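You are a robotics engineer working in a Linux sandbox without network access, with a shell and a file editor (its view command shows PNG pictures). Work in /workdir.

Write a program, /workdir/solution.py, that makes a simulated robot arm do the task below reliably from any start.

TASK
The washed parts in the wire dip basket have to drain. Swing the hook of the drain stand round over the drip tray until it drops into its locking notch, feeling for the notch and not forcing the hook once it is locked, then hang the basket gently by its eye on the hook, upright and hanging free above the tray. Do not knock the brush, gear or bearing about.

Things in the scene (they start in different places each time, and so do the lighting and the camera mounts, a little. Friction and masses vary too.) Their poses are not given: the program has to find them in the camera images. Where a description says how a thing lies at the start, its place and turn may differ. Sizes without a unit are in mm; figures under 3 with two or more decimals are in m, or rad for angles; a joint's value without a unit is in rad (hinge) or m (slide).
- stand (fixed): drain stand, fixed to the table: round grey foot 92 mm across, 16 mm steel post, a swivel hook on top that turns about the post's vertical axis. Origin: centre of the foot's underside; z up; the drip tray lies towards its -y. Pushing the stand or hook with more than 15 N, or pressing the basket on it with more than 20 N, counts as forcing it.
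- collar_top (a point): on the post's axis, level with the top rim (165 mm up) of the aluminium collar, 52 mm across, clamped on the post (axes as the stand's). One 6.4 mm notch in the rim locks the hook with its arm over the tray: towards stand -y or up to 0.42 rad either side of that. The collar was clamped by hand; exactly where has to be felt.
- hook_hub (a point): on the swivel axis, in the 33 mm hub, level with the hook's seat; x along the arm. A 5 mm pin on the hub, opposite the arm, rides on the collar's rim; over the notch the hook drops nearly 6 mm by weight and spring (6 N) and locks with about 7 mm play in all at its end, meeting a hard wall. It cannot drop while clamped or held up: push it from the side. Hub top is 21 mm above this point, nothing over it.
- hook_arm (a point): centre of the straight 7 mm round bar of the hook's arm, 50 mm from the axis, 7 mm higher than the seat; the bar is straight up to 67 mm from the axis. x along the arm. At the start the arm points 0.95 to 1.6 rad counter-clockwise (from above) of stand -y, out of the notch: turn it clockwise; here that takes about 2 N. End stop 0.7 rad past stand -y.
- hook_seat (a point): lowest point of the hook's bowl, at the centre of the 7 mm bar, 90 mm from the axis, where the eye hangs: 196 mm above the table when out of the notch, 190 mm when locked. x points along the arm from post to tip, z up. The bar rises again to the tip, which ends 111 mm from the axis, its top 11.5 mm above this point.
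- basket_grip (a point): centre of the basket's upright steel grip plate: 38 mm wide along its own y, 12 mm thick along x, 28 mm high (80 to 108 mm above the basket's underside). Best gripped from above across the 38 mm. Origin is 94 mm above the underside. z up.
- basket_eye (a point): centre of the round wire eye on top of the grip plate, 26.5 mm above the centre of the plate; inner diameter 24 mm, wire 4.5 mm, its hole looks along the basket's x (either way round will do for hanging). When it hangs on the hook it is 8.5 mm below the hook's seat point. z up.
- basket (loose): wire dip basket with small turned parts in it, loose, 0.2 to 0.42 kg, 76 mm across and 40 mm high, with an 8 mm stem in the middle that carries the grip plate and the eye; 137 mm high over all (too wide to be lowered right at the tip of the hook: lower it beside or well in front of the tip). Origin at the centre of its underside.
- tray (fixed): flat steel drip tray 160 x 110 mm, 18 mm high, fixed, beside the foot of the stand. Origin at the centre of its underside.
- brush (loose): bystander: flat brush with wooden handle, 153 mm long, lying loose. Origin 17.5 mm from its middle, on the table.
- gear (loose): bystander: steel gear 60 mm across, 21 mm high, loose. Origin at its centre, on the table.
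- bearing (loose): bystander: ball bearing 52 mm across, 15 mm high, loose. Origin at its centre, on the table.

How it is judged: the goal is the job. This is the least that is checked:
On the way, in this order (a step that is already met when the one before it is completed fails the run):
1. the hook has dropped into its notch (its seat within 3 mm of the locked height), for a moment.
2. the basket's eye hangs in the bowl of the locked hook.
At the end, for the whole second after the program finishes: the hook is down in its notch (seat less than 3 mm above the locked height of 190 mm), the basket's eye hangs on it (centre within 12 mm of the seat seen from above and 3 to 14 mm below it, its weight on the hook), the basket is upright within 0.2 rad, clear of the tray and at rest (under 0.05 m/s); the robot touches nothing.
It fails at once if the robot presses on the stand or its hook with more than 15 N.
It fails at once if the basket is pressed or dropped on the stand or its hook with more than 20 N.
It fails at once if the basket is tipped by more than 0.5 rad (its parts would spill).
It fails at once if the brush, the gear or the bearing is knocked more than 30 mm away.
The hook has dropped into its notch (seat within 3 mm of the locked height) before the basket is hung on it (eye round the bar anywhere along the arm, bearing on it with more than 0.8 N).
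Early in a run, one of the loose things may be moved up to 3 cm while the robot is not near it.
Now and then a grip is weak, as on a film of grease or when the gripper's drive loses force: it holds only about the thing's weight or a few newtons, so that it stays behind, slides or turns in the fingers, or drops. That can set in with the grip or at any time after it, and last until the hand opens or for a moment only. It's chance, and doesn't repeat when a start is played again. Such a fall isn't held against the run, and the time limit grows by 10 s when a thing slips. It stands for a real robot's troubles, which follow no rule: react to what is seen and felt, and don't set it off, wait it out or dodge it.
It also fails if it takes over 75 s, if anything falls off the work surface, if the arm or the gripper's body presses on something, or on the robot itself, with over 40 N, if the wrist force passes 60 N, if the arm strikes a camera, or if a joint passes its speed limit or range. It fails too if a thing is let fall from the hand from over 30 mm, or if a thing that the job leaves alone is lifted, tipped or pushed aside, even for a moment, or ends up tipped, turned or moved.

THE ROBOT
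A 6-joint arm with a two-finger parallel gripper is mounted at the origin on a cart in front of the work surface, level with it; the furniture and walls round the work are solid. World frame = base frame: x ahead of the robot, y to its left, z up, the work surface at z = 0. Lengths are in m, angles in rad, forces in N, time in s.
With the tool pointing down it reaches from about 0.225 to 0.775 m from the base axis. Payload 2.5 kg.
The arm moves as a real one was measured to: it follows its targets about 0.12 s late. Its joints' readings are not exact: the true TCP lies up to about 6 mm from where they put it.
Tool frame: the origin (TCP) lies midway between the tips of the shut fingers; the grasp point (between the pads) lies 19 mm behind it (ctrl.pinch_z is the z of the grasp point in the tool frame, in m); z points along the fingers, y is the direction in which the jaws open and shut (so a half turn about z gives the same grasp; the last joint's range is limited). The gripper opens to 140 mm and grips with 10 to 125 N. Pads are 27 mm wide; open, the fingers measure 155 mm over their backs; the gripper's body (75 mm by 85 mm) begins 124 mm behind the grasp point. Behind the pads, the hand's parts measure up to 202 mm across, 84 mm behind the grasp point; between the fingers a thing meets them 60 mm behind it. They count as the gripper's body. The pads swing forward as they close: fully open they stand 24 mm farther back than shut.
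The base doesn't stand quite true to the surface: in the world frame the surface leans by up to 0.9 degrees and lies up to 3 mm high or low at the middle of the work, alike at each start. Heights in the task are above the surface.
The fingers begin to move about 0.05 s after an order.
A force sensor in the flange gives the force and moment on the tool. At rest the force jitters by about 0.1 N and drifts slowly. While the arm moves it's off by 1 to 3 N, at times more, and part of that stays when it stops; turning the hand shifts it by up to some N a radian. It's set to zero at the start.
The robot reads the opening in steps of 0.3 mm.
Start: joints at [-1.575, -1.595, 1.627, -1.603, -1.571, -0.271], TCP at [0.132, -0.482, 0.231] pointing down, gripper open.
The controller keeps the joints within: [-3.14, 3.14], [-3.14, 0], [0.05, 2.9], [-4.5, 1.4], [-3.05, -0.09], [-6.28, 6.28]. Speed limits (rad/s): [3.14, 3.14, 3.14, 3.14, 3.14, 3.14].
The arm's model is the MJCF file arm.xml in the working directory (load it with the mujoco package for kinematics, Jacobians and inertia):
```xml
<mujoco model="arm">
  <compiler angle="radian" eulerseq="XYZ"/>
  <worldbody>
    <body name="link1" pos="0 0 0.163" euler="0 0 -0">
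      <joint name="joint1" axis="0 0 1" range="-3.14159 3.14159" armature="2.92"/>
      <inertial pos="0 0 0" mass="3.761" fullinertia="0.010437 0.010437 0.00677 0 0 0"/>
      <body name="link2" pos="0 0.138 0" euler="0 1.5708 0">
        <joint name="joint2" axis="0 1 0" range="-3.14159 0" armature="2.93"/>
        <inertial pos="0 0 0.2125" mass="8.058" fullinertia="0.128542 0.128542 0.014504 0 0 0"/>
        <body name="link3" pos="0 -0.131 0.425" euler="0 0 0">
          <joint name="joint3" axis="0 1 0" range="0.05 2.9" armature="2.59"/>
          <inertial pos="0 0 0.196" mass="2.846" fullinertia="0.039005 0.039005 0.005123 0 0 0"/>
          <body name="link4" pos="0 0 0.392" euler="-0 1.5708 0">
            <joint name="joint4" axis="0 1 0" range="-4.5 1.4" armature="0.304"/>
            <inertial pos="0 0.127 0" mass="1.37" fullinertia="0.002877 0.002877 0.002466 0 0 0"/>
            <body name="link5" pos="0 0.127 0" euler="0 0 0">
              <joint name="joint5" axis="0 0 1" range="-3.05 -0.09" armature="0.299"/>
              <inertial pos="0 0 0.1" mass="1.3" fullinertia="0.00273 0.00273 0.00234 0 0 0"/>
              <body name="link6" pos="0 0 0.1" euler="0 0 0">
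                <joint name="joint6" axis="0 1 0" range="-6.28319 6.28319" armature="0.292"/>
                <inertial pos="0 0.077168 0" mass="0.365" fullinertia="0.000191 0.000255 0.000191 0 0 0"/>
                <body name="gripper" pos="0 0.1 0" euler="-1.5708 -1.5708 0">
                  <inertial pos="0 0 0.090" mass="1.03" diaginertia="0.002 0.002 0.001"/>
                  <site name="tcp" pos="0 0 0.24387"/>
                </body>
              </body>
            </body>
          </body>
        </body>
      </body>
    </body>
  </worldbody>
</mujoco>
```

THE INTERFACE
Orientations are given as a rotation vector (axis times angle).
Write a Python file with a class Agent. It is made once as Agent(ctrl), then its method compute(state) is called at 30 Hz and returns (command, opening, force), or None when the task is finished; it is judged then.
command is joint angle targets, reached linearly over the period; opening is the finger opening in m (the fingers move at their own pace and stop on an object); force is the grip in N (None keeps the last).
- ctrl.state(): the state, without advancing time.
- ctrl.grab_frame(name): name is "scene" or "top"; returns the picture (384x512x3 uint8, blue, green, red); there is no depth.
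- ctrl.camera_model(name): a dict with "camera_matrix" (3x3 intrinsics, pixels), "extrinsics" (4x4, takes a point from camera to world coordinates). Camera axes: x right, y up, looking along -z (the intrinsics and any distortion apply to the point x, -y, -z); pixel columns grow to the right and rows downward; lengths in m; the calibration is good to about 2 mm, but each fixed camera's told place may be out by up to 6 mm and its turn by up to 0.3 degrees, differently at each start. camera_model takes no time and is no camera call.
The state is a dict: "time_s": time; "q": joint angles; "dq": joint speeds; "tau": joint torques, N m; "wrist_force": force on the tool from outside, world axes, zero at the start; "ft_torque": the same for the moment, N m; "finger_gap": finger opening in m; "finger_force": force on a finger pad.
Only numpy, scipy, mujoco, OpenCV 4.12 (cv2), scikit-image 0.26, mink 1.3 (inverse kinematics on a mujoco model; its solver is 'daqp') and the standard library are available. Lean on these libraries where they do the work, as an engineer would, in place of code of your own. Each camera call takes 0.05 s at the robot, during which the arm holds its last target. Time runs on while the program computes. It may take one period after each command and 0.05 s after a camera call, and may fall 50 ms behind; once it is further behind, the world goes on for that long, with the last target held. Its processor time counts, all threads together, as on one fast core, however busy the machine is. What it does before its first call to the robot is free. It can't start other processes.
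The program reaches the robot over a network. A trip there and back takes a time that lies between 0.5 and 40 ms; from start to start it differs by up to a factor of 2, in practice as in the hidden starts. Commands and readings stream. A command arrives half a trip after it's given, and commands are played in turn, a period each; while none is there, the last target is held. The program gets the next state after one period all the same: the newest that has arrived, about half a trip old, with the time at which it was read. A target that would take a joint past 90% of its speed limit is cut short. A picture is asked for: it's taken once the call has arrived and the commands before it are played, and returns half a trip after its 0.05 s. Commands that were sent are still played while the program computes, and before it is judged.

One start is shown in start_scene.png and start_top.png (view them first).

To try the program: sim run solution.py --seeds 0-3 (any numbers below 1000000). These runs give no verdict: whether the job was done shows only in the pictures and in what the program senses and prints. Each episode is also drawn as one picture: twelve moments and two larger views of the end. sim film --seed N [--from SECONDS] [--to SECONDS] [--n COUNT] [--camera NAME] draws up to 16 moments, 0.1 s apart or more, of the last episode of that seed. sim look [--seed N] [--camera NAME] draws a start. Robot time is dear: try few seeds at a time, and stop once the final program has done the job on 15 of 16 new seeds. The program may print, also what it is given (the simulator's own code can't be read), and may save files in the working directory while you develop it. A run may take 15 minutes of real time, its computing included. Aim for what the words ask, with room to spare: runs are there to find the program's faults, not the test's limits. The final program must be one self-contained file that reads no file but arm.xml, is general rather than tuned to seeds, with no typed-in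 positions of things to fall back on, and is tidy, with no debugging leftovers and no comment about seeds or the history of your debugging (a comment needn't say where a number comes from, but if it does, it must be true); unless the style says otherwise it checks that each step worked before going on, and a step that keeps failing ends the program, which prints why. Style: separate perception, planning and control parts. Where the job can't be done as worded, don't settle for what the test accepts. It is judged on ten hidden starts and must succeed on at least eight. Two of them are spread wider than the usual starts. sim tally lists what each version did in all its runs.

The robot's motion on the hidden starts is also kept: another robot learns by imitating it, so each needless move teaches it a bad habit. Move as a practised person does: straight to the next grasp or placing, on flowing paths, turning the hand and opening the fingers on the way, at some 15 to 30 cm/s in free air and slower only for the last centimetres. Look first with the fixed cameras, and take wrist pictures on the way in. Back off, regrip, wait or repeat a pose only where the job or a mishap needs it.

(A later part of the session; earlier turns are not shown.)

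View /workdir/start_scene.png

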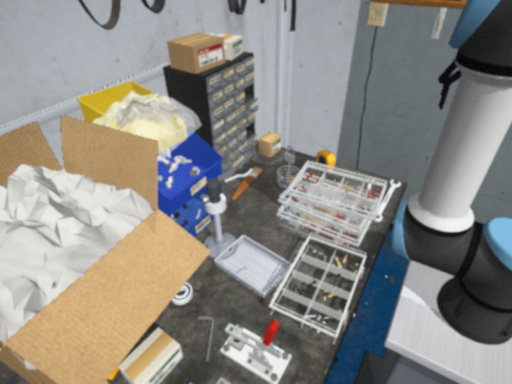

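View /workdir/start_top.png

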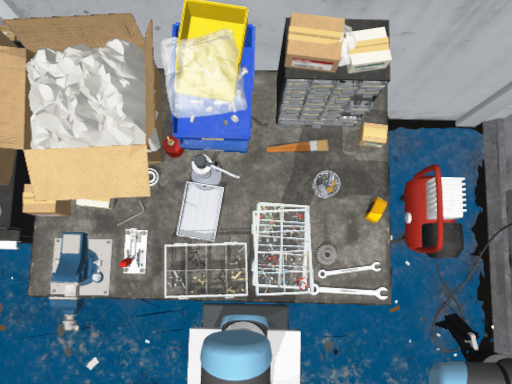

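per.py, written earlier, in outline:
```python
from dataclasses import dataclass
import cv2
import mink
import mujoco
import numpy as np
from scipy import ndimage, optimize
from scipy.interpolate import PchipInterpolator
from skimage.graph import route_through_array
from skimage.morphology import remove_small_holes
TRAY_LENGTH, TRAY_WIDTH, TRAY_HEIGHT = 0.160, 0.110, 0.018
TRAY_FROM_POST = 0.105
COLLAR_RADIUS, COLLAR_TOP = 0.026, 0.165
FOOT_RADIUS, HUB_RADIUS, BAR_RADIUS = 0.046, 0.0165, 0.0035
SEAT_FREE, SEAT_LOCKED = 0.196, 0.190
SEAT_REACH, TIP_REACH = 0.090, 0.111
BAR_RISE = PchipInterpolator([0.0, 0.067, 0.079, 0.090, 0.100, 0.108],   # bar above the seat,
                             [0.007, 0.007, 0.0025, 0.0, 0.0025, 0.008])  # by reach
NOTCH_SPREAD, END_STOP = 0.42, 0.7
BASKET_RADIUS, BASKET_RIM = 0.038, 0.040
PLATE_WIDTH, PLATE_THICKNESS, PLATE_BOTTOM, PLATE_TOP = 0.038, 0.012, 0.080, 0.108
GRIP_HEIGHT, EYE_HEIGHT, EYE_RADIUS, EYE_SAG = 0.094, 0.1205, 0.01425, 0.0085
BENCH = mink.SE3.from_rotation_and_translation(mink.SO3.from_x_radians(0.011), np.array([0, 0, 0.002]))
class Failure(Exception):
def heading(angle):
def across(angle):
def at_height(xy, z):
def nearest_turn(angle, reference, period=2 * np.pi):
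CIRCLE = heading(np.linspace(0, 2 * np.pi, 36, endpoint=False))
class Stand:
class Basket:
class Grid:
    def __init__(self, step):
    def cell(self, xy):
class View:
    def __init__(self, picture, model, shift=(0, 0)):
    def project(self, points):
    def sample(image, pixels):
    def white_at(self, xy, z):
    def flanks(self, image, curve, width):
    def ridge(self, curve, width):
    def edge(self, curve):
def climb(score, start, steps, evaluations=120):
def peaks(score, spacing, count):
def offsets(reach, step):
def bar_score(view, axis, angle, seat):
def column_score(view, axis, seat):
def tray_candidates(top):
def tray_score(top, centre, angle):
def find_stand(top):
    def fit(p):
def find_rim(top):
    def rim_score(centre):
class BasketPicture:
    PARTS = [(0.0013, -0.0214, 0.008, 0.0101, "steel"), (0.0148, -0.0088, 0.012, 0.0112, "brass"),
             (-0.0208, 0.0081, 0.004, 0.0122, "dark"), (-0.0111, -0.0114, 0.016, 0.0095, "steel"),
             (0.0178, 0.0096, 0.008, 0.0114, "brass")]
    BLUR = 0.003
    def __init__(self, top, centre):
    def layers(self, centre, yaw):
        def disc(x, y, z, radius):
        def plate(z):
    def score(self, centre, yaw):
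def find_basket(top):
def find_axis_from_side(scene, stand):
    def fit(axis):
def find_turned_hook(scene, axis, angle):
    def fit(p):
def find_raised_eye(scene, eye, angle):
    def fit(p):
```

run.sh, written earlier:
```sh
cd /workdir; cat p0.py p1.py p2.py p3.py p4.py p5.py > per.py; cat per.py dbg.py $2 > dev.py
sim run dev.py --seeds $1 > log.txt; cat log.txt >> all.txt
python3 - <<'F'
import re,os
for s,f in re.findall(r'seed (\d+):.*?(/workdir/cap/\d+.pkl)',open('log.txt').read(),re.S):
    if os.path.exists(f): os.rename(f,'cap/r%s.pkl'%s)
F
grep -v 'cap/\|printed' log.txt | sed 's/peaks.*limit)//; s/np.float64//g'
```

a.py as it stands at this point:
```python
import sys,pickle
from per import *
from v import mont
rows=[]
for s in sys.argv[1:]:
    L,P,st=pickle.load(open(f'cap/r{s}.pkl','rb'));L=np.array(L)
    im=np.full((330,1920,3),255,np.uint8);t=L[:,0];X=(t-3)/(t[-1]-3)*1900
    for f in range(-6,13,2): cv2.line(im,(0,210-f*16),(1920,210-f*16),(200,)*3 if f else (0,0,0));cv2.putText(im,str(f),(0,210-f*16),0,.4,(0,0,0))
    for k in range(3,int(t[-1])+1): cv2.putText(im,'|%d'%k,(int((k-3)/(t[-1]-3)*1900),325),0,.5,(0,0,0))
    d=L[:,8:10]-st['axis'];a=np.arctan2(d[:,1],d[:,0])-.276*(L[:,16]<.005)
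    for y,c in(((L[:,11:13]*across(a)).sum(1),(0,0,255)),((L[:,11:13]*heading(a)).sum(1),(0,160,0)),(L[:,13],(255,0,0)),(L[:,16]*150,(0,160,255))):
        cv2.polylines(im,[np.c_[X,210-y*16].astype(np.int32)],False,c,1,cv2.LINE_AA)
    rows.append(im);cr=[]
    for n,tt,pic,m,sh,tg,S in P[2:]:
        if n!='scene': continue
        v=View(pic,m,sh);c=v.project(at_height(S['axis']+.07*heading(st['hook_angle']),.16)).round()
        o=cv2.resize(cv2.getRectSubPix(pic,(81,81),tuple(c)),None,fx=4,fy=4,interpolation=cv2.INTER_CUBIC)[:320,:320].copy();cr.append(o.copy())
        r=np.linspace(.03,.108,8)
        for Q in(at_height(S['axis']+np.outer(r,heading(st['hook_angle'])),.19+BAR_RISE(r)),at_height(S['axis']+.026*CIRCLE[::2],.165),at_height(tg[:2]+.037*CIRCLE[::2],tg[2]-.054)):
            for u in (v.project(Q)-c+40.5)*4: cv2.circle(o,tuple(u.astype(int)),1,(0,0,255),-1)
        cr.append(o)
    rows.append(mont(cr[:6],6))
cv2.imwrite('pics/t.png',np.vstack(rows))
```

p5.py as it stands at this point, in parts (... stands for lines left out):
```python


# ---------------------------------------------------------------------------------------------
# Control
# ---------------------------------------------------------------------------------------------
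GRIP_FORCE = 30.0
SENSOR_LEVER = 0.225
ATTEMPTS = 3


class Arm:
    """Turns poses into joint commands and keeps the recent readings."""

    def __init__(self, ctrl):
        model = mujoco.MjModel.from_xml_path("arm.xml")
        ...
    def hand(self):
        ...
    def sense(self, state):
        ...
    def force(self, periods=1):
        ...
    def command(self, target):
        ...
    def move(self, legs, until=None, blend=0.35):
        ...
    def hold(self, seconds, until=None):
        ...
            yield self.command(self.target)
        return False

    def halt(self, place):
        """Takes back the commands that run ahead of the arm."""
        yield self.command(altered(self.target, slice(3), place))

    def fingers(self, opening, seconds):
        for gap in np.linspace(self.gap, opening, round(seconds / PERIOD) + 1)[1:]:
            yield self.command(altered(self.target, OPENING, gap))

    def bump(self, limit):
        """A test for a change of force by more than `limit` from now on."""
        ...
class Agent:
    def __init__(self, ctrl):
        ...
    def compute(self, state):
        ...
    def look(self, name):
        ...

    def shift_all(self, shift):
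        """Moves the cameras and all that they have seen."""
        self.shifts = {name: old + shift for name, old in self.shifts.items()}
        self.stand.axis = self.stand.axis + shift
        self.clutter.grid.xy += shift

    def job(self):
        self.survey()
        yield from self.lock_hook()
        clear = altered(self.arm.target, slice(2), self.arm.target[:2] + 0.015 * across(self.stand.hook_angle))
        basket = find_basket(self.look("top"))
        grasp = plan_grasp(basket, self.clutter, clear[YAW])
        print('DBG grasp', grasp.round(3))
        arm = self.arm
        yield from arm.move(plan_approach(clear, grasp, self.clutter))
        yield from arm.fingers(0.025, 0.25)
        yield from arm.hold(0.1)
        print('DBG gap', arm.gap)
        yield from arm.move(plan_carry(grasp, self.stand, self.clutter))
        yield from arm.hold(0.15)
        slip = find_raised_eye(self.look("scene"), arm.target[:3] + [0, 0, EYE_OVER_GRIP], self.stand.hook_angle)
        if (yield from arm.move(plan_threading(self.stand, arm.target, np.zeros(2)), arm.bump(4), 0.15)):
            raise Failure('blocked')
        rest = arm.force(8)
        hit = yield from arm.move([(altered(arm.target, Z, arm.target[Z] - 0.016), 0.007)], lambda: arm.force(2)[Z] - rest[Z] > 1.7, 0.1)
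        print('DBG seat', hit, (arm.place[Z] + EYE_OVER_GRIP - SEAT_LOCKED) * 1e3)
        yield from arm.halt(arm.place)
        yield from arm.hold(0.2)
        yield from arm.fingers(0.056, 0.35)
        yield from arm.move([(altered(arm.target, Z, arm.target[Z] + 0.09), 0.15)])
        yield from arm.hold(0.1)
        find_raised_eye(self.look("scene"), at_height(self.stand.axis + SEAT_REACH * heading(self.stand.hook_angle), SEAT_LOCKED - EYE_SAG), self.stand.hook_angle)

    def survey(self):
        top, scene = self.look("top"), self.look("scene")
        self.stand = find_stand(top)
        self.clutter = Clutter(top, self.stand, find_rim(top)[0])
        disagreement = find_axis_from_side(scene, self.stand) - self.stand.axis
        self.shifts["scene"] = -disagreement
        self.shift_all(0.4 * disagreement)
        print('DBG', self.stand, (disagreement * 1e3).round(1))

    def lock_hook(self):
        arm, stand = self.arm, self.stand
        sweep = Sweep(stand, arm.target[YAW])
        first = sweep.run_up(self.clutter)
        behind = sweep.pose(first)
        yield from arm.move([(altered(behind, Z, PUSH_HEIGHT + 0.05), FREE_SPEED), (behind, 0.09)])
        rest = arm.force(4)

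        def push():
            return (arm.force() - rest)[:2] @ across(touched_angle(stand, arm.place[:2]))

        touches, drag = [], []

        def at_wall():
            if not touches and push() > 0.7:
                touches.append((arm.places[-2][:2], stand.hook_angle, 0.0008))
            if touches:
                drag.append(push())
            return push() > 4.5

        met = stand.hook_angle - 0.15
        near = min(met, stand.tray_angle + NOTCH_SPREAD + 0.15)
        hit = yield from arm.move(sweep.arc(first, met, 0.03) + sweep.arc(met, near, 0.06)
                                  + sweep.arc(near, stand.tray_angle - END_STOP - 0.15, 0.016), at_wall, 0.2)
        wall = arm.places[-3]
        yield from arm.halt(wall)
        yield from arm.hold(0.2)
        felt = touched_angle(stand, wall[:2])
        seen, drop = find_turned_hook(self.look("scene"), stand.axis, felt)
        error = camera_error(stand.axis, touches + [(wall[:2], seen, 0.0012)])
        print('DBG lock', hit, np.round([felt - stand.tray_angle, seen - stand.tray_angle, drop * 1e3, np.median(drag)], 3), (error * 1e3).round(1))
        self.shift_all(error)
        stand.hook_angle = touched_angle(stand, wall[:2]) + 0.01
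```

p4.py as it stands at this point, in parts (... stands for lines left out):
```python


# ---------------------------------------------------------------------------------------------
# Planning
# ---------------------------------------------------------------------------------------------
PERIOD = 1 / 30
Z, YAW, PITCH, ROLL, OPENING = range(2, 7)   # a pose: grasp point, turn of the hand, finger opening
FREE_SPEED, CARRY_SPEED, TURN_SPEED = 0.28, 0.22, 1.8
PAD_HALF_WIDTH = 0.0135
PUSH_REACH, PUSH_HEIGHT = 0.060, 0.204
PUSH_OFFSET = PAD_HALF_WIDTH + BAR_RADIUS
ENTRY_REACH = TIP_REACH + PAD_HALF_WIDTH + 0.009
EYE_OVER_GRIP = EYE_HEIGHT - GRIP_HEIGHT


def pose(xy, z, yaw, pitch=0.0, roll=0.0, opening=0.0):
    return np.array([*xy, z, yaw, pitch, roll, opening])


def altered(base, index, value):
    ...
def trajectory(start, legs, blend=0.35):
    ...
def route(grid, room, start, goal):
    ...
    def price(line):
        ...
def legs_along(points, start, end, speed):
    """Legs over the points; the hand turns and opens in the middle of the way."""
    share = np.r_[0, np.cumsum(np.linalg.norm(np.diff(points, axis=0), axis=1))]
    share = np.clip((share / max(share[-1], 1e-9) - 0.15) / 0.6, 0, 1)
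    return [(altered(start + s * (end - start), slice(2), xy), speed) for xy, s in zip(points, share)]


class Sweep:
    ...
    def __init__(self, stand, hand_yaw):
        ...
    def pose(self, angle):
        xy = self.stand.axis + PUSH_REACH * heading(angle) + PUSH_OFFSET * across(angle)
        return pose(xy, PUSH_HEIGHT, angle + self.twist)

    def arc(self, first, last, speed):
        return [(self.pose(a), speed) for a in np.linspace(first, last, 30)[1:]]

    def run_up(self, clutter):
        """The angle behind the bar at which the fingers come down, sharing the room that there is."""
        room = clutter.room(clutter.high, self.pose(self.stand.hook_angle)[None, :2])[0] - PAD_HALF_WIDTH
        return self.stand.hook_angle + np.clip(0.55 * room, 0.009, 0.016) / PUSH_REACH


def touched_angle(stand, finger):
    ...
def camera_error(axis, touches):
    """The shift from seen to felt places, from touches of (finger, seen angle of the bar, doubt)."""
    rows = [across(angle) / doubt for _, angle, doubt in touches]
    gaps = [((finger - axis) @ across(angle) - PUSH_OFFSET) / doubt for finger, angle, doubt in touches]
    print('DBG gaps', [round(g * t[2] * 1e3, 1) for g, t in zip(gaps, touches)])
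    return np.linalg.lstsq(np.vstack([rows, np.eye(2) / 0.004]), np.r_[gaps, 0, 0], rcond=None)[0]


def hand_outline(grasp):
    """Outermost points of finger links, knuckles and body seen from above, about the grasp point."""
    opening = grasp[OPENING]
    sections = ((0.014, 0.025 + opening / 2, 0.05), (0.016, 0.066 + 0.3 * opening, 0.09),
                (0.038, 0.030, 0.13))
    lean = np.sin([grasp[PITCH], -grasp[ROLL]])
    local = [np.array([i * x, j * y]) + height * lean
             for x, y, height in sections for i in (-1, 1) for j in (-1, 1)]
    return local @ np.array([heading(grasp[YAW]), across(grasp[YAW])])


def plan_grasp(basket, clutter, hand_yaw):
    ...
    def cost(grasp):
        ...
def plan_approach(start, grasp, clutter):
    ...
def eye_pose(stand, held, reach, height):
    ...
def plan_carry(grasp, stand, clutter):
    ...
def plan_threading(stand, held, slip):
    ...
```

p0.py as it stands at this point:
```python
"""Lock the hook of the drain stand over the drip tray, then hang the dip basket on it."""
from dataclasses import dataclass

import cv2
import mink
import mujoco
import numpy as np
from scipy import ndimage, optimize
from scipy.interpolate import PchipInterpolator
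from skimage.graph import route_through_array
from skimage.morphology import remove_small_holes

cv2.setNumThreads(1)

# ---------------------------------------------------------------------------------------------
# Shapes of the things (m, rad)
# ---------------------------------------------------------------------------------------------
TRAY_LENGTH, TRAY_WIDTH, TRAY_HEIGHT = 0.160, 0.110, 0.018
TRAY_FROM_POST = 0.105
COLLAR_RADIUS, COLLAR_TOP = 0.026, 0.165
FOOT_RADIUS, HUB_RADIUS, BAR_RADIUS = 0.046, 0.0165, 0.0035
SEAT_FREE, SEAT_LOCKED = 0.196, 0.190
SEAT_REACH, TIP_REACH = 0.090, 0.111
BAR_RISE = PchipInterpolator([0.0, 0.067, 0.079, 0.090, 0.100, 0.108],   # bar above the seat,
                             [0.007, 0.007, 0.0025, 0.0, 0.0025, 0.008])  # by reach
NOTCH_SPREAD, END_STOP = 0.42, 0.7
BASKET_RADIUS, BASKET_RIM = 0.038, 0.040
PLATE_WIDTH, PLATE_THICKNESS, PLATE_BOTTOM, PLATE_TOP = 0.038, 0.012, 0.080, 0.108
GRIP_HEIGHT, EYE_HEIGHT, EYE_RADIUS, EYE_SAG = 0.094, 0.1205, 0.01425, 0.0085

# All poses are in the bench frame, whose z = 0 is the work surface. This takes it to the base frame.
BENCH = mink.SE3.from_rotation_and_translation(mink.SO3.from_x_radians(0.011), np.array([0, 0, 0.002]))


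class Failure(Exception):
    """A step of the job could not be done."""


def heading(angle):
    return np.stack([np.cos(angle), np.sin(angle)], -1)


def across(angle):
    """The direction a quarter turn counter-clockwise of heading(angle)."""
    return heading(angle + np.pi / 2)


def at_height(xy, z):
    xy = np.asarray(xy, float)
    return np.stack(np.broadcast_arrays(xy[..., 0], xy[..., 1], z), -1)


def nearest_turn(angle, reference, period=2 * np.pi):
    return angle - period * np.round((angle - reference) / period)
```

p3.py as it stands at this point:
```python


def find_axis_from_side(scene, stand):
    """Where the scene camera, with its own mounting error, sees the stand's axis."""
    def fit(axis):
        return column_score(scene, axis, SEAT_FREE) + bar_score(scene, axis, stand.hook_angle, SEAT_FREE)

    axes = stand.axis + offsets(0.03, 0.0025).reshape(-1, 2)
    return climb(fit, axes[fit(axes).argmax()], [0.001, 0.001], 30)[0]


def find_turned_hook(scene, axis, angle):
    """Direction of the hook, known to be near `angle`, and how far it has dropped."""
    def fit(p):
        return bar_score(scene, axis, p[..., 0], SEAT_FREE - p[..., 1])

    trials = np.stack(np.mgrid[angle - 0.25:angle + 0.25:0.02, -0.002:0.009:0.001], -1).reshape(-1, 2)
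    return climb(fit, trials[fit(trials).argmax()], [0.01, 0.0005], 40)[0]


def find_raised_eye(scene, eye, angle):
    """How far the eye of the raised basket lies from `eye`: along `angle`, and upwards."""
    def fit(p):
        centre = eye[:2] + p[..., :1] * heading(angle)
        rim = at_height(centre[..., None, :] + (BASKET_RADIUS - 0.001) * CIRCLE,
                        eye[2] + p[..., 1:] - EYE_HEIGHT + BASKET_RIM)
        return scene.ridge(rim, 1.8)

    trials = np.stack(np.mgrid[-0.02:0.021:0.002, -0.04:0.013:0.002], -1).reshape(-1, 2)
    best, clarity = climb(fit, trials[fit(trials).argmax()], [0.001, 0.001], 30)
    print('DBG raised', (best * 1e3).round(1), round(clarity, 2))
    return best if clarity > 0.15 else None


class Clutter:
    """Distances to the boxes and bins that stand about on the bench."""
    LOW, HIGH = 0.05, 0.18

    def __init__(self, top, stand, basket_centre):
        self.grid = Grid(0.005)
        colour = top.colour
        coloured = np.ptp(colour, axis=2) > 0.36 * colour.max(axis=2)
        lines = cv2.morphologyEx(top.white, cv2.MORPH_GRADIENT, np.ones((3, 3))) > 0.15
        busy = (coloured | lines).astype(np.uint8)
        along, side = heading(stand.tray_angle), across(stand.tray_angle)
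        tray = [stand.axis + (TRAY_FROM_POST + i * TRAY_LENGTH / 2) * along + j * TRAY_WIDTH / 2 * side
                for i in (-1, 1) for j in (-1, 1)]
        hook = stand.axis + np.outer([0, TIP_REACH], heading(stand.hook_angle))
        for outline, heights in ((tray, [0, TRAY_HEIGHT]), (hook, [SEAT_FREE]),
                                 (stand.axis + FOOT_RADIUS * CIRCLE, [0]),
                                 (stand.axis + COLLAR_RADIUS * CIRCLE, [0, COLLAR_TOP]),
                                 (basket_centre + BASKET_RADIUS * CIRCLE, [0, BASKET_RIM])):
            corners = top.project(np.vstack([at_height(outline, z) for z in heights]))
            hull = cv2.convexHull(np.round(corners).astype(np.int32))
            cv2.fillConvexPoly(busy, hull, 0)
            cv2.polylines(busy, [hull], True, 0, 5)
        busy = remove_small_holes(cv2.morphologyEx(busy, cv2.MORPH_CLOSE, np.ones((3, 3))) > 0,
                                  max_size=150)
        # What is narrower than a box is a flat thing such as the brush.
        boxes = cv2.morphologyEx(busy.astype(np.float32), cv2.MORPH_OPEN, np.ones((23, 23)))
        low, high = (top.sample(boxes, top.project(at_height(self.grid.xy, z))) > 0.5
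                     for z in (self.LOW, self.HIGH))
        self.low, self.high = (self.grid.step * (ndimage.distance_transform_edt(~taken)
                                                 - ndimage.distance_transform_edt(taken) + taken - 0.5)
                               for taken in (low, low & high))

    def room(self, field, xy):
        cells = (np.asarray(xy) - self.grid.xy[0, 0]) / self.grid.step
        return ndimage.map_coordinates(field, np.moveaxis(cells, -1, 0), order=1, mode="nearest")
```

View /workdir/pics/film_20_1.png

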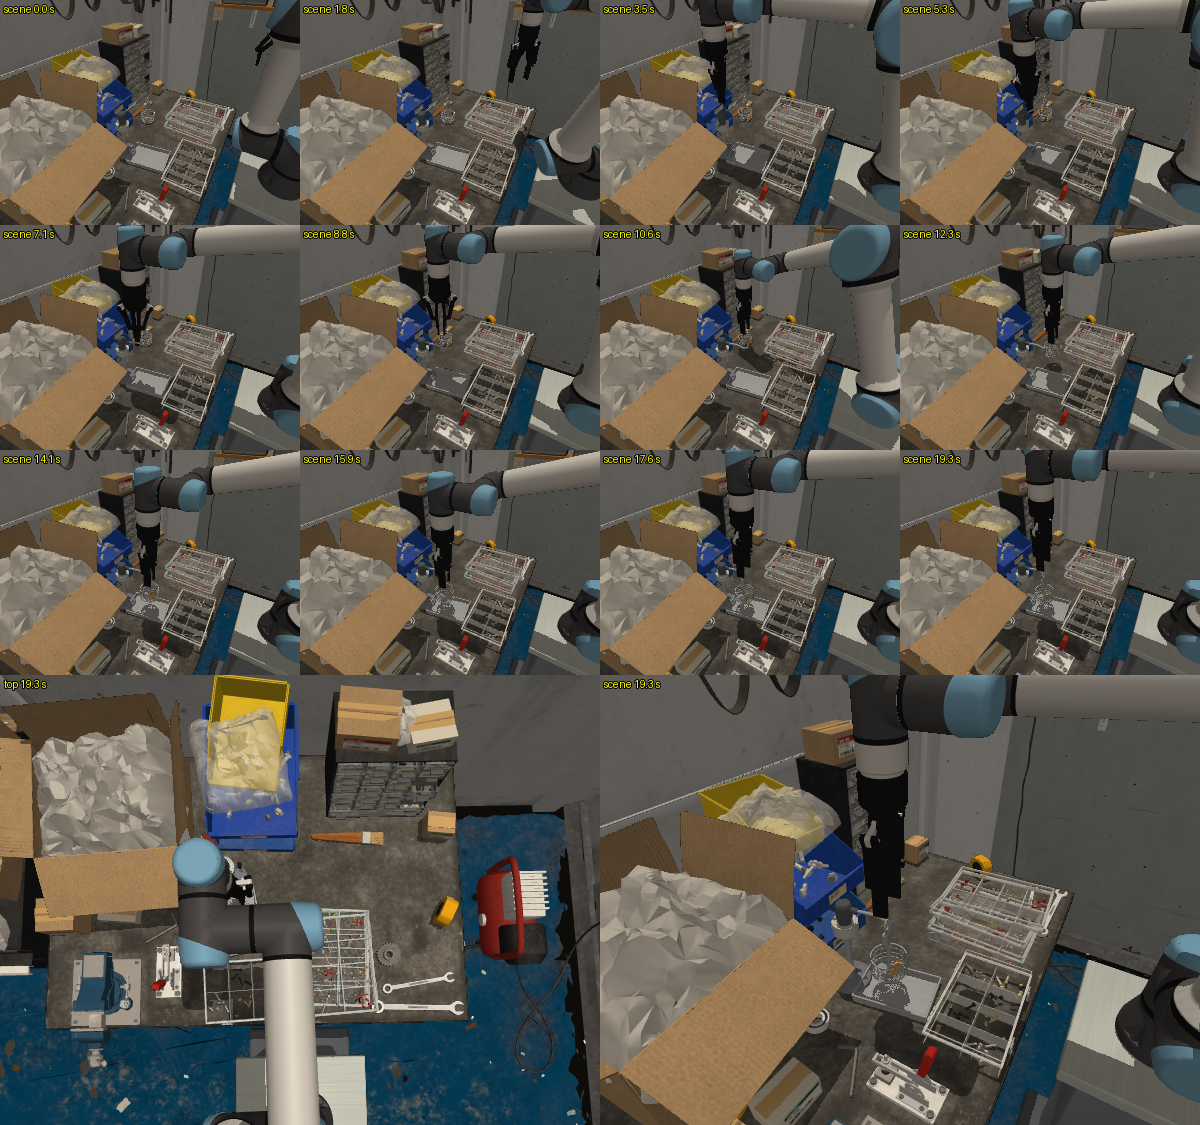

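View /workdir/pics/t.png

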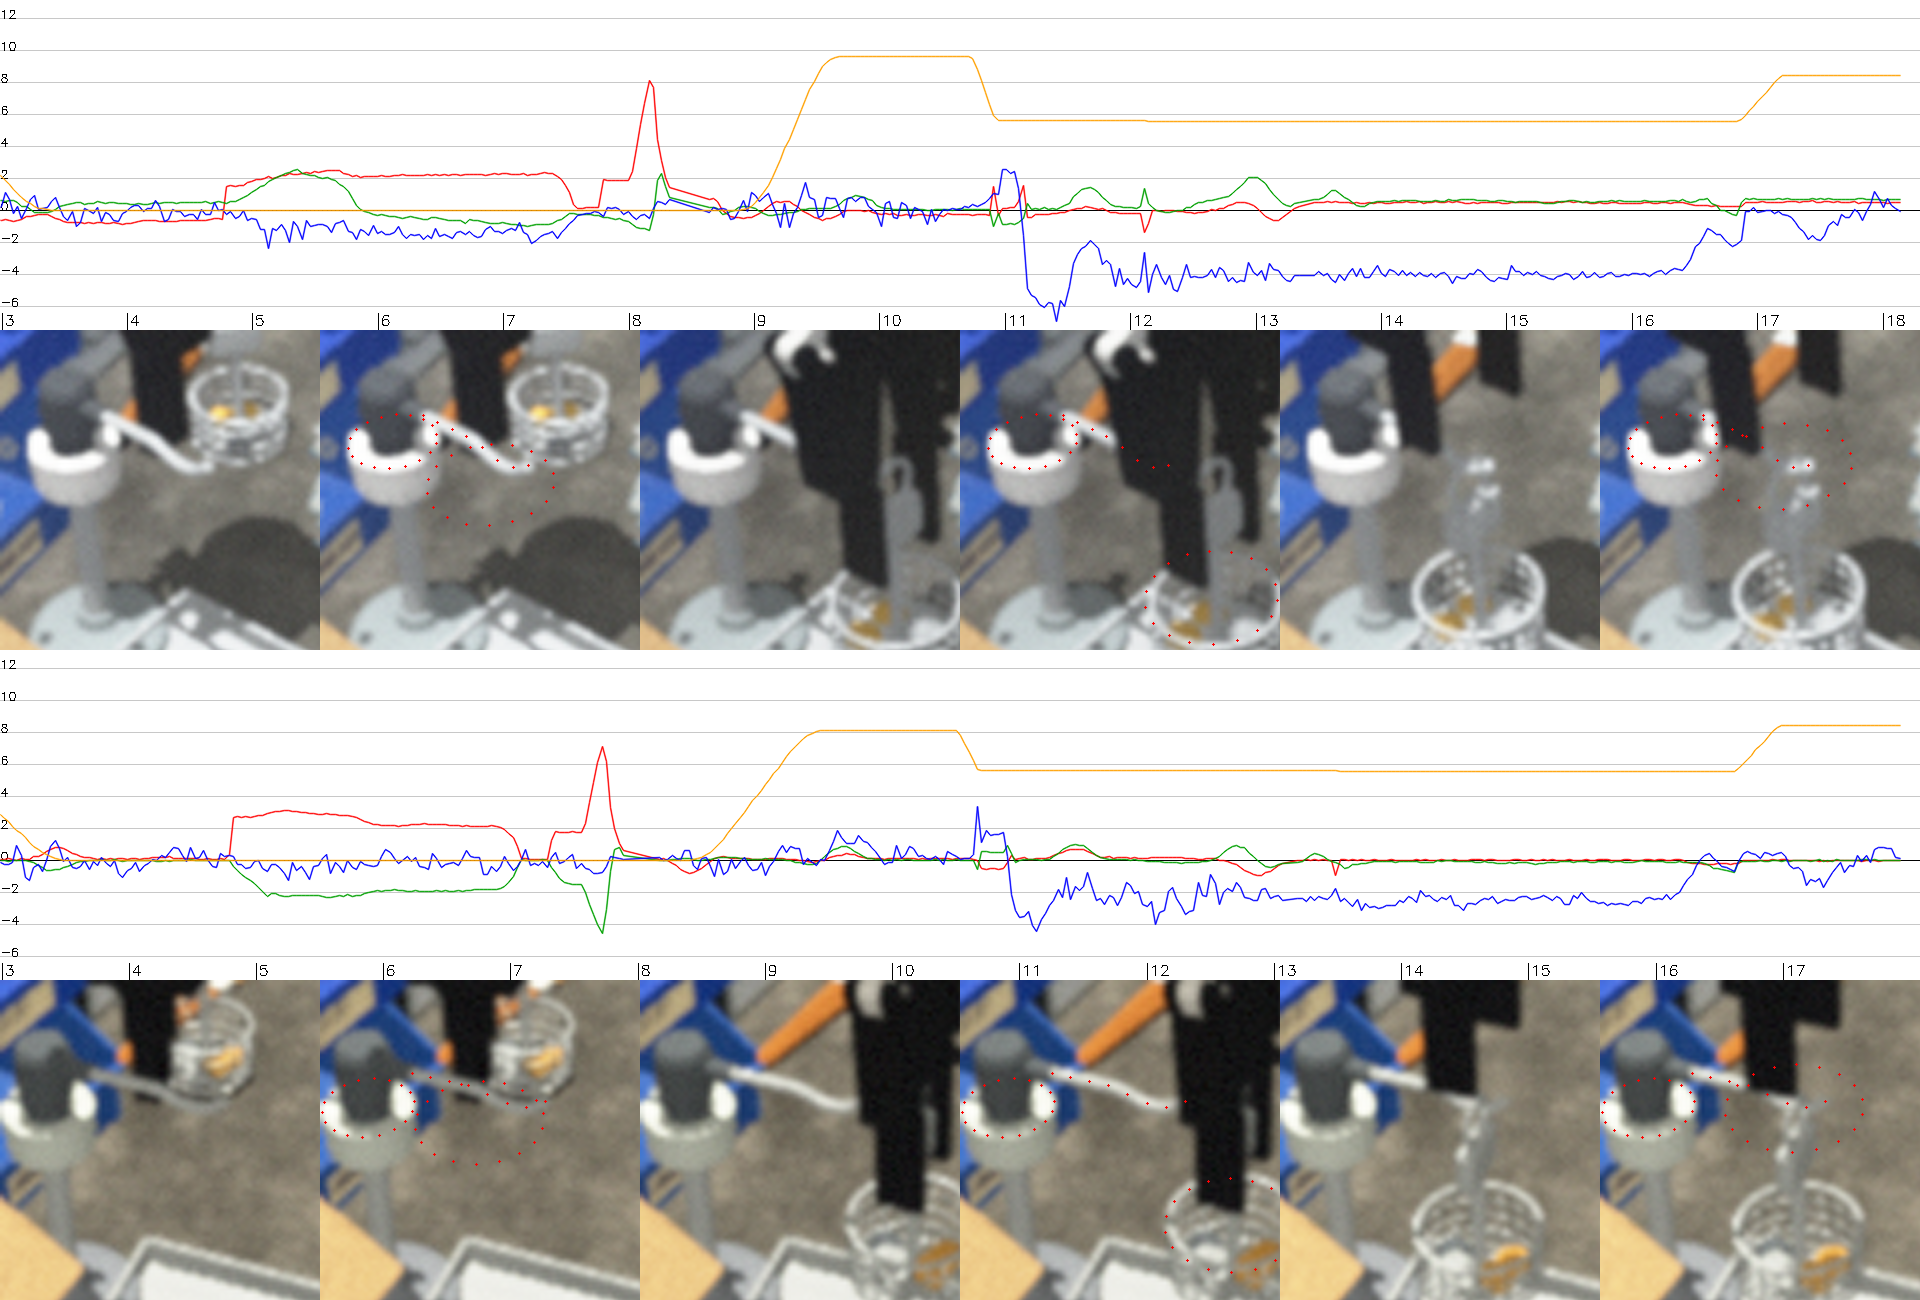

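```bash
cd /workdir; cat > t7.py <<'E'
import sys,pickle
from per import *
for s in sys.argv[1:]:
    L,P,st=pickle.load(open(f'cap/r{s}.pkl','rb'))
    n,tt,pic,m,sh,tg,S=[p for p in P if p[0]=='top'][1];sh=P[-1][4]-[p for p in P if p[0]=='scene'][1][4]+[p for p in P if p[0]=='scene'][1][6]['axis']-S['axis']+sh
    v=View(pic,m,sh);g=tg[:2]+offsets(.02,.001).reshape(-1,2);o=[]
    for r in(.035,.036,.037,.038,.039,.04,.041):
        f=v.edge(at_height(g[:,None]+r*CIRCLE,tg[2]+.37));o.append((f.max().round(2),r,((g[f.argmax()]-tg[:2])*1e3).round(1)))
    print(s,(sh*1e3).round(1),*o,sep='\n')
E
python3 t7.py 0 1
```

```text
0
[-4.6 -3.1]
(np.float32(0.54), 0.035, array([1., 0.]))
(np.float32(0.54), 0.036, array([0., 0.]))
(np.float32(0.49), 0.037, array([-2.,  0.]))
(np.float32(0.5), 0.038, array([-3., -2.]))
(np.float32(0.51), 0.039, array([-3., -2.]))
(np.float32(0.42), 0.04, array([-4., -2.]))
(np.float32(0.39), 0.041, array([-6., -4.]))
1
[  4.2 -10.4]
(np.float32(0.56), 0.035, array([ 0., -3.]))
(np.float32(0.51), 0.036, array([ 0., -3.]))
(np.float32(0.43), 0.037, array([-3., -7.]))
(np.float32(0.49), 0.038, array([-3., -5.]))
(np.float32(0.44), 0.039, array([-3., -5.]))
(np.float32(0.37), 0.04, array([-4., -4.]))
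(np.float32(0.39), 0.041, array([-6.,  2.]))
```

```bash
cd /workdir; python3 - <<'E'
s=open('p5.py').read()
s=s[:s.index('    def job(self):')]+'''    def job(self):
        last_seen = self.survey()
        yield from self.lock_hook()
        basket = find_basket(self.look("top"))
        away = self.arm.target[:2] + 0.02 * across(self.stand.hook_angle)
        start = altered(self.arm.target, XY, away)
        for _ in range(ATTEMPTS):
            if basket is None:
                basket = yield from self.look_for_basket(start, last_seen)
                start = self.arm.target
            grasp = plan_grasp(basket, self.stand, self.clutter, start[YAW])
            try:
                yield from self.grip(start, grasp)
                yield from self.carry(grasp)
                yield from self.hang(grasp)
                print("The hook is locked and the basket hangs on it.")
                return
            except Mishap as mishap:
                print(f"Mishap: {mishap}.")
                last_seen, start = mishap.place, self.arm.target
                if not mishap.unmoved:
                    basket, start = None, raised(start, self.stand)
        raise Failure(f"the basket could not be hung in {ATTEMPTS} tries")

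    def survey(self):
        """Finds stand and clutter and makes the cameras agree; returns the basket's place."""
        top, scene = self.look("top"), self.look("scene")
        self.stand = find_stand(top)
        basket_centre, _ = find_rim(top)
        self.clutter = Clutter(top, self.stand, basket_centre)
        disagreement = find_axis_from_side(scene, self.stand) - self.stand.axis
        self.shifts["scene"] = -disagreement
        self.shift_all(0.4 * np.clip(disagreement, -0.015, 0.015))
        print('DBG', self.stand, (disagreement * 1e3).round(1))
        return basket_centre

    def lock_hook(self):
        """Pushes the hook round until it has dropped and meets the wall of its notch."""
        arm, stand = self.arm, self.stand
        sweep = Sweep(stand, arm.target[YAW])
        angle = sweep.run_up(self.clutter)
        behind = sweep.pose(angle)
        yield from arm.travel([(altered(behind, Z, OVER_HOOK), FREE_SPEED), (behind, 0.09)])
        feeler = NotchFeeler(arm, stand)
        for _ in range(ATTEMPTS):
            if not (yield from arm.move(sweep.legs(angle), feeler.at_wall, blend=0.2)):
                raise Failure("the hook met neither its notch nor its end stop")
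            wall = arm.places[-3]
            yield from arm.halt(wall)
            angle = touched_angle(stand, wall[XY])
            seen, drop = find_turned_hook(self.look("scene"), stand.axis, angle)
            print('DBG lock', feeler.went_slack, np.round([angle - stand.tray_angle, seen - stand.tray_angle, drop * 1e3, np.median(feeler.pushes)], 2))
            off_tray = seen - stand.tray_angle
            if abs(off_tray) < NOTCH_SPREAD + 0.15 and (feeler.went_slack or drop > 0.003):
                break
            if off_tray < -NOTCH_SPREAD - 0.15:
                raise Failure("the hook reached its end stop without dropping into the notch")
            feeler.margin += 0.7
        else:
            raise Failure("the hook sticks before its notch")
        error = camera_error(stand.axis, [(feeler.first_touch, stand.hook_angle, 0.0008),
                                          (wall[XY], seen, 0.0012)])
        self.shift_all(error)
        print('DBG shift', (self.shifts['top'] * 1e3).round(1))
        stand.hook_angle = touched_angle(stand, wall[XY]) + 0.01

    def look_for_basket(self, start, near):
        """Draws the arm back out of the top camera's sight of the basket."""
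        camera = np.asarray(self.ctrl.camera_model("top")["extrinsics"])[:3, 3]
        for doubt in (0.03, 0.13):
            yield from self.arm.travel([(start, 0.15), (lookout(start, camera, near, doubt), FREE_SPEED)])
            yield from self.arm.hold(LAG)
            basket, start = find_basket(self.look("top")), self.arm.target
            if basket:
                return basket
        raise Failure("the basket is not to be seen standing upright")

    def grip(self, start, grasp):
        arm = self.arm
        yield from arm.travel(plan_approach(start, grasp, self.stand, self.clutter))
        yield from arm.fingers(PLATE_WIDTH - 0.012, 0.25)
        yield from arm.hold(0.1)
        print('DBG grasp', grasp.round(3), arm.gap)
        if abs(arm.gap - PLATE_WIDTH) > GAP_TOLERANCE:
            yield from arm.fingers(grasp[OPENING], 0.25)
            raise Mishap("the fingers did not close on the grip plate", grasp[XY])

    def slipped(self):
        return self.arm.gap < PLATE_WIDTH - GAP_TOLERANCE

    def carry(self, grasp):
        arm = self.arm
        yield from arm.travel(plan_carry(grasp, self.stand, self.clutter), self.slipped)
        yield from arm.hold(LAG)
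        if self.slipped():
            yield from self.give_up_grip(grasp)

    def give_up_grip(self, grasp):
        """After the plate has left the pads: puts the basket back if it is still held by its eye."""
        arm = self.arm
        unmoved = np.linalg.norm(arm.place[XY] - grasp[XY]) < 0.004
        if arm.gap > HELD_GAP:
            back = plan_carry(grasp, self.stand, self.clutter, arm.target)[::-1]
            low = altered(grasp, [Z, OPENING], [EYE_HEIGHT + 0.03, 0])
            yield from arm.travel(back + [(low, 0.06)], lambda: arm.gap < HELD_GAP)
            landed = arm.bump(2.5)
            yield from arm.move([(altered(low, Z, GRIP_HEIGHT), 0.015)],
                                lambda: arm.gap < HELD_GAP or landed())
            yield from arm.halt(arm.place)
        yield from arm.fingers(grasp[OPENING], 0.3)
        raise Mishap("the basket slipped in the fingers", arm.place[XY], unmoved)

    def hang(self, grasp):
        """Threads the eye on the hook, lowers it until the hook bears it, and lets go."""
        arm, stand = self.arm, self.stand
        entry, nudge = arm.target, np.zeros(3)
        for _ in range(ATTEMPTS):
            sag = find_sag(self.look("scene"), arm.target[:3] + [0, 0, EYE_OVER_GRIP], stand.hook_angle)
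            correction = nudge + [0, 0, sag if sag > 0.004 else 0]
            legs = plan_threading(stand, entry, correction)
            free = arm.force(4)
            blocked = yield from arm.move(legs, arm.bump(3.0, weights=[1, 1, 0.5]), blend=0.15)
            if blocked:
                push = arm.force() - free
                yield from arm.halt(arm.places[-3])
            reach = (arm.place[XY] - stand.axis) @ heading(stand.hook_angle)
            if blocked and reach > SEAT_REACH + 0.008:
                push[XY] = push[XY] @ across(stand.hook_angle) * across(stand.hook_angle)
                nudge += 0.004 * push / max(np.linalg.norm(push), 0.5)
            elif (yield from self.seat(free)):
                break
            print('DBG retry', blocked, reach, nudge)
            yield from arm.move([leg for leg in legs[::-1] if reach <= (leg[0][XY] - stand.axis) @ heading(stand.hook_angle) + 0.002])
            yield from arm.hold(LAG)
            if self.slipped():
                yield from self.give_up_grip(grasp)
        else:
            raise Failure("the eye does not go over the hook")
        yield from arm.fingers(RELEASE_OPENING, 0.35)
        yield from arm.travel([(altered(arm.target, Z, OVER_HOOK), 0.15)])
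        hanging = at_height(stand.axis + SEAT_REACH * heading(stand.hook_angle), SEAT_LOCKED - EYE_SAG)
        if find_sag(self.look("scene"), hanging, stand.hook_angle) > 0.025:
            raise Mishap("the basket did not stay on the hook", hanging[XY])

    def seat(self, free):
        """Lowers the eye; True once the hand no longer bears the basket's weight."""
        arm = self.arm
        level = min(arm.force(8)[Z], free[Z] + 0.5)

        def unloaded():
            return arm.force(2)[Z] - level > 1.4 or arm.gap < HELD_GAP

        lowest = altered(arm.target, Z, arm.target[Z] - 0.016)
        seated = yield from arm.move([(lowest, 0.010)], unloaded, blend=0.1)
        print('DBG seat', seated, round((arm.place[Z] + EYE_OVER_GRIP - SEAT_LOCKED) * 1e3, 1))
        yield from arm.hold(0.1)
        return seated
'''
s=s.replace('''ATTEMPTS = 3
''','''LAG = 0.15
GAP_TOLERANCE, HELD_GAP, RELEASE_OPENING = 0.003, 0.015, 0.056
ATTEMPTS = 4


class Mishap(Exception):
    """The basket is out of the hand, near `place`, and has to be picked up again."""

    def __init__(self, reason, place, unmoved=False):
        super().__init__(reason)
        self.place, self.unmoved = place, unmoved
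''')
a=s.index('    def hold(');b=s.index('    def fingers(')
s=s[:a]+'''    def travel(self, legs, until=None):
        """A move through free air, which brakes if `until` comes true or something is in the way."""
        collided = self.bump(15.0)
        if (yield from self.move(legs, lambda: collided() or (until and until()))):
            if collided():
                yield from self.halt(self.places[-4])
                raise Failure("the hand or the basket ran into something")
            yield from self.hold(2 * LAG)

    def hold(self, seconds):
        for _ in range(round(seconds / PERIOD)):
            yield self.command(self.target)

    def halt(self, place):
        """Takes back the commands that run ahead of the arm and lets it come to rest at `place`."""
        yield self.command(altered(self.target, slice(3), place))
        yield from self.hold(LAG)

'''+s[b:]
a=s.index('    def bump(');b=s.index('class Agent')
s=s[:a]+'''    def bump(self, limit, weights=1):
        """A test for a change of force by more than `limit` from now on."""
        rest = self.force(4)
        return lambda: np.linalg.norm((self.force() - rest) * weights) > limit


class NotchFeeler:
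    """Follows the push on the hook: first touch, steady drag, slack as it drops, then the wall."""

    def __init__(self, arm, stand):
        self.arm, self.stand = arm, stand
        self.idle, self.pushes = [], []
        self.first_touch, self.went_slack = None, False
        self.margin = 1.5

    def at_wall(self):
        arm = self.arm
        if self.first_touch is None:
            self.idle.append(arm.force())
        force = arm.force() - np.median(self.idle[-9:], axis=0)
        push = force[XY] @ across(touched_angle(self.stand, arm.place[XY]))
        if self.first_touch is None:
            if push < 0.7:
                return False
            self.first_touch = arm.places[-2][XY]
        self.pushes.append(push)
        drag = np.median(self.pushes)
        self.went_slack |= len(self.pushes) > 8 and push < 0.4 * drag
        return push > min(max(1.2 * drag, 2.2) + self.margin, 7.0)


'''+s[b:]
open('p5.py','w').write(s)

s=open('p4.py').read()
s=s.replace("Z, YAW, PITCH, ROLL, OPENING = range(2, 7)   # a pose: grasp point, turn of the hand, finger opening","# A pose holds the grasp point, the turn of the hand and the finger opening.\nXY, Z, YAW, PITCH, ROLL, OPENING = slice(2), 2, 3, 4, 5, 6").replace('0.22, 1.8','0.22, 1.5').replace("slice(2), xy","XY, xy")
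s=s.replace("PUSH_REACH, PUSH_HEIGHT = 0.060, 0.204","PUSH_REACH, PUSH_HEIGHT = 0.060, 0.204\nOVER_BASKET, OVER_HOOK = 0.194, 0.252")
a=s.index('    def arc(');b=s.index('    def run_up')
s=s[:a]+'''    def legs(self, angle):
        """From `angle`: gently up to the bar, briskly round, and slowly where the notch may be."""
        legs = []
        for last, speed in ((self.stand.hook_angle - 0.12, 0.03),
                            (self.stand.tray_angle + NOTCH_SPREAD + 0.2, 0.06),
                            (self.stand.tray_angle - END_STOP - 0.15, 0.018)):
            if last < angle:
                legs += [(self.pose(a), speed) for a in np.linspace(angle, last, 30)[1:]]
                angle = last
        return legs

'''+s[b:]
a=s.index('def hand_outline')
s=s[:a]+'''def hook_distance(stand, xy):
    from_post = xy - stand.axis
    along = np.clip(from_post @ heading(stand.hook_angle), 0, TIP_REACH)
    return np.linalg.norm(from_post - np.multiply.outer(along, heading(stand.hook_angle)), axis=-1)


def hand_outline(grasp, points=7):
    """Outlines of finger links, knuckles and body seen from above, about the grasp point."""
    opening = grasp[OPENING]
    sections = ((0.014, 0.025 + opening / 2, 0.05), (0.016, 0.066 + 0.3 * opening, 0.09),
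                (0.038, 0.030, 0.13))
    lean = np.sin([grasp[PITCH], -grasp[ROLL]])
    sides = np.stack(np.meshgrid([-1, 1], np.linspace(-1, 1, points)), -1).reshape(-1, 2)
    local = np.vstack([sides * [x, y] + height * lean for x, y, height in sections])
    return local @ np.array([heading(grasp[YAW]), across(grasp[YAW])])


def plan_grasp(basket, stand, clutter, hand_yaw):
    """The grip across the plate: upright, or narrower and leaning where something stands close."""
    def shortfall(grasp):
        outline = basket.centre + hand_outline(grasp)
        room = min(clutter.room(clutter.high, outline).min(), hook_distance(stand, outline).min())
        return max(0.008 - room, 0)

    if hook_distance(stand, basket.centre) < 0.015:
        raise Failure("the basket stands under the hook, where the hand cannot reach it")
    yaw = nearest_turn(basket.yaw, hand_yaw, np.pi)
    upright = pose(basket.centre, GRIP_HEIGHT, yaw, opening=0.064)
    if shortfall(upright) == 0:
        return upright
    return min((pose(basket.centre, GRIP_HEIGHT, yaw, *lean, 0.054)
                for lean in offsets(0.24, 0.06).reshape(-1, 2)),
               key=lambda grasp: 40 * shortfall(grasp) + np.hypot(0.6 * grasp[PITCH], grasp[ROLL]))


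def raised(low, stand):
    """The pose drawn back along the fingers until it clears the basket, or the hook if that is near."""
    height = OVER_HOOK if hook_distance(stand, low[XY]) < 0.1 else OVER_BASKET
    lean = np.tan(low[PITCH]) * heading(low[YAW]) - np.tan(low[ROLL]) / 3 * across(low[YAW])
    return altered(low, slice(3), low[:3] + max(height - low[Z], 0) * np.r_[lean, 1])


def lookout(start, camera, place, doubt):
    """A pose nearer the base in which the wrist does not hide `place` from the top camera."""
    share = (camera[Z] - OVER_HOOK - WRIST_TOP) / (camera[Z] - BASKET_RIM)
    sight = camera[XY] + share * (place - camera[XY])
    radius = np.linalg.norm(sight) - WRIST_RADIUS - share * (BASKET_RADIUS + 0.01 + doubt)
    return pose(max(radius, 0.25) * sight / np.linalg.norm(sight), OVER_HOOK, start[YAW],
                opening=start[OPENING])


def plan_approach(start, grasp, stand, clutter):
    """Legs from `start` to above the basket and down along the fingers."""
    above = raised(grasp, stand)
    descent = [(grasp + 0.02 / (above[Z] - grasp[Z]) * (above - grasp), 0.15), (grasp, 0.08)]
    if np.linalg.norm(start[XY] - grasp[XY]) < 0.005:
        return descent
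    grid = clutter.grid
    room = np.min([ndimage.shift(clutter.high, -point / grid.step, order=0, mode="nearest")
                   for point in hand_outline(grasp, 2)], axis=0)
    return legs_along(route(grid, room, start[XY], above[XY]), start, above, FREE_SPEED) + descent


def eye_pose(stand, held, reach, height):
    """The pose, with the hand turned like `held`, that puts the eye at a reach along the hook."""
    return pose(stand.axis + reach * heading(stand.hook_angle), SEAT_LOCKED + height - EYE_OVER_GRIP,
                nearest_turn(stand.hook_angle, held[YAW], np.pi), held[PITCH])


def plan_carry(grasp, stand, clutter, goal=None):
    """Legs that lift the basket and take it round the clutter, by default to before the hook's tip."""
    if goal is None:
        goal = eye_pose(stand, grasp, *THREADING[0][:2])
    lifted = pose(grasp[XY], goal[Z], grasp[YAW], grasp[PITCH], grasp[ROLL])
    cells = clutter.grid.xy
    room = np.min([clutter.low - BASKET_RADIUS, hook_distance(stand, cells) - 0.032,
                   np.linalg.norm(cells - stand.axis, axis=-1) - 0.085], axis=0)
    return legs_along(route(clutter.grid, room, grasp[XY], goal[XY]), lifted, goal, CARRY_SPEED)


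def plan_threading(stand, held, correction):
    """Legs that lead the eye over the tip and down the bar to above the seat."""
    return [(eye_pose(stand, held, reach, height) + np.r_[correction, np.zeros(4)], speed)
            for reach, height, speed in THREADING]
'''
s=s.replace('''ENTRY_REACH = TIP_REACH + PAD_HALF_WIDTH + 0.009
''','''# The eye's way on to the hook: reach, height above the seat, speed.
THREADING = [(TIP_REACH + PAD_HALF_WIDTH + 0.009, 0.007, 0.06), (TIP_REACH + 0.009, 0.007, 0.06),
             (TIP_REACH - 0.006, 0.006, 0.02), (SEAT_REACH + 0.004, 0.0, 0.035), (SEAT_REACH, -0.003, 0.02)]
''')
open('p4.py','w').write(s)

s=open('p0.py').read()
s=s.replace("\n# All poses","WRIST_TOP, WRIST_RADIUS = 0.37, 0.038   # the arm's blue cap, above the grasp point\n\n# All poses")
open('p0.py','w').write(s)
s=open('p3.py').read()
a=s.index('def find_raised_eye');b=s.index('class Clutter')
s=s[:a]+'''def find_sag(scene, eye, angle):
    """How far the basket's eye is below `eye`, judged by the rim; it may also be off along `angle`."""
    def fit(p):
        centre = eye[:2] + p[..., :1] * heading(angle)
        rim = at_height(centre[..., None, :] + (BASKET_RADIUS - 0.001) * CIRCLE,
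                        eye[2] - p[..., 1:] - EYE_HEIGHT + BASKET_RIM)
        return scene.ridge(rim, 1.8)

    trials = np.stack(np.mgrid[-0.014:0.015:0.002, -0.008:0.065:0.002], -1).reshape(-1, 2)
    best, clarity = climb(fit, trials[fit(trials).argmax()], [0.001, 0.001], 30)
    print('DBG sag', (best * 1e3).round(1), round(clarity, 2), fit(trials)[abs(trials[:, 1] - best[1]) > .005].max().round(2))
    return best[1] if clarity > 0.15 else 0.0


'''+s[b:]
open('p3.py','w').write(s)
E
bash run.sh 2-5,10,14
```

```text
seed 2: ran (19.27 s, 0.3 s of it while the program computed)
  : {'wrist_N': 5.03, 'joint_speed': 0.62}
    DBG stand [1.57 2.63]
    DBG rim [0.72 0.36 0.33]
    DBG Stand(axis=array([0.57774491, 0.12386258]), tray_angle=(2.94691903908784), hook_angle=(4.29834547048763)) [-11.   7.]
    DBG lock True [-0.07 -0.2   5.89  2.26]
    DBG gaps [(2.1), (7.7)]
    DBG shift [-5.4 -4.4]
    DBG rim [0.73 0.24 0.36]
    DBG basket [ 0.6794 -0.1132  2.1753] 1.49 [0.6 0.5]
    DBG grasp [ 0.679 -0.113  0.094 -0.966 -0.06   0.06   0.054] 0.037364999999999995
    DBG sag [ 4.3 -7.6] 0.26 0.2
    DBG seat True -12.4
    DBG sag [ 0.3 -0.5] 0.4 0.2
    The hook is locked and the basket hangs on it.
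seed 3: ran (18.05 s, 0.38 s of it while the program computed)
  : {'wrist_N': 5.11, 'joint_speed': 0.45}
    DBG stand [1.54 2.72]
    DBG rim [0.7  0.33 0.3 ]
    DBG Stand(axis=array([0.57295763, 0.11091487]), tray_angle=(3.1471364768319807), hook_angle=(4.382323281959441)) [3.4 3.4]
    DBG lock True [0.18 0.19 8.42 1.99]
    DBG gaps [(-1.7), (-0.6)]
    DBG shift [-0.3  1.7]
    DBG rim [0.76 0.33 0.24]
    DBG basket [ 0.6786 -0.1221  4.9301] 1.42 [0.1 0.5]
    DBG grasp [ 0.678 -0.122  0.094 -1.353 -0.12   0.12   0.054] 0.038425
    DBG sag [ 4.  -6.3] 0.13 0.09
    DBG seat True -12.4
    DBG sag [ 3.8 -0.3] 0.18 0.08
    The hook is locked and the basket hangs on it.
seed 4: ran (18.95 s, 0.33 s of it while the program computed)
  : {'wrist_N': 5.5, 'joint_speed': 0.39}
    DBG stand [1.56 2.62]
    DBG rim [0.78 0.27 0.3 ]
    DBG Stand(axis=array([0.59856953, 0.138007  ]), tray_angle=(2.9507876343172703), hook_angle=(4.513078045209552)) [ 8.7 -4.5]
    DBG lock True [0.32 0.26 4.46 2.11]
    DBG gaps [(2.6), (3.9)]
    DBG shift [ 5.3 -5.3]
    DBG rim [0.72 0.25 0.33]
    DBG basket [ 0.6308 -0.2321  3.3102] 1.54 [-0.2  0.4]
    DBG grasp [ 0.631 -0.232  0.094 -2.973  0.     0.     0.064] 0.0371
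    DBG sag [ 3.4 -4. ] 0.3 0.13
    DBG seat True -12.3
    DBG sag [2.8 1.4] 0.32 0.12
    The hook is locked and the basket hangs on it.
seed 5: ran (21.61 s, 0.29 s of it while the program computed)
  : {'wrist_N': 6.58, 'joint_speed': 0.32}
    DBG stand [1.5  2.69]
    DBG rim [0.79 0.36 0.25]
    DBG Stand(axis=array([0.59858778, 0.16545017]), tray_angle=(3.0248084529214583), hook_angle=(4.4337783946203455)) [ 9.1 -3.7]
    DBG lock True [-0.35 -0.45 -8.39  1.92]
    DBG gaps [(-2.7), (5.7)]
    DBG shift [-0.2 -5.3]
    DBG rim [0.81 0.25 0.34]
    DBG basket [ 0.5051 -0.2409  1.6152] 1.45 [ 0.4 -0.3]
    DBG grasp [ 0.505 -0.241  0.094 -1.526  0.     0.     0.064] 0.0371
    DBG sag [12.1 -7.7] 0.17 0.14
    DBG seat True -9.4
    DBG sag [12.7 -5.6] 0.13 0.11
    The hook is locked and the basket hangs on it.
seed 10: ran (19.81 s, 0.24 s of it while the program computed)
  : {'wrist_N': 4.97, 'joint_speed': 0.58}
    DBG stand [1.33 2.46]
    DBG rim [0.76 0.36 0.34]
    DBG Stand(axis=array([0.60160241, 0.15243351]), tray_angle=(3.0209367545419417), hook_angle=(4.496105528721422)) [ 2.3 -4.3]
    DBG lock True [-0.07 -0.13  8.72  2.25]
    DBG gaps [(-0.5), (3.3)]
    DBG shift [-0.2 -4.6]
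    DBG rim [0.7  0.36 0.35]
    DBG basket [ 0.673  -0.1013  5.8864] 1.44 [ 0.4 -0.8]
    DBG grasp [ 0.673 -0.101  0.094 -0.397  0.     0.     0.064] 0.0371
    DBG sag [-4.4 45.5] 0.14 0.12
    DBG seat True -12.0
    DBG sag [-0.6  6.2] 0.18 0.09
    The hook is locked and the basket hangs on it.
seed 14: ran (18.76 s, 0.27 s of it while the program computed)
  : {'wrist_N': 5.69, 'joint_speed': 0.64}
    DBG stand [1.52 2.69]
    DBG rim [0.81 0.33 0.36]
    DBG Stand(axis=array([0.59692771, 0.12984413]), tray_angle=(3.3007295229672655), hook_angle=(4.716205253644166)) [ 3.2 -6.4]
    DBG lock True [ 0.05 -0.06 10.63  2.37]
    DBG gaps [(-0.0), (6.3)]
    DBG shift [ 1.3 -8.4]
    DBG rim [0.77 0.39 0.31]
    DBG basket [ 0.7004 -0.0803  2.6357] 1.51 [-0.   0.1]
    DBG grasp [ 0.7   -0.08   0.094 -0.506  0.     0.18   0.054] 0.040015
    DBG sag [ 4.1 25. ] 0.08 0.08
    DBG seat True -12.2
    DBG sag [ 2.2 -0.6] 0.17 0.11
    The hook is locked and the basket hangs on it.
seed 2 drawn, picture: /workdir/pics/film_26_2.png
seed 3 drawn, picture: /workdir/pics/film_26_3.png
seed 4 drawn, picture: /workdir/pics/film_26_4.png
seed 5 drawn, picture: /workdir/pics/film_26_5.png
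seed 10 drawn, picture: /workdir/pics/film_26_10.png
seed 14 drawn, picture: /workdir/pics/film_26_14.png
6 run
```

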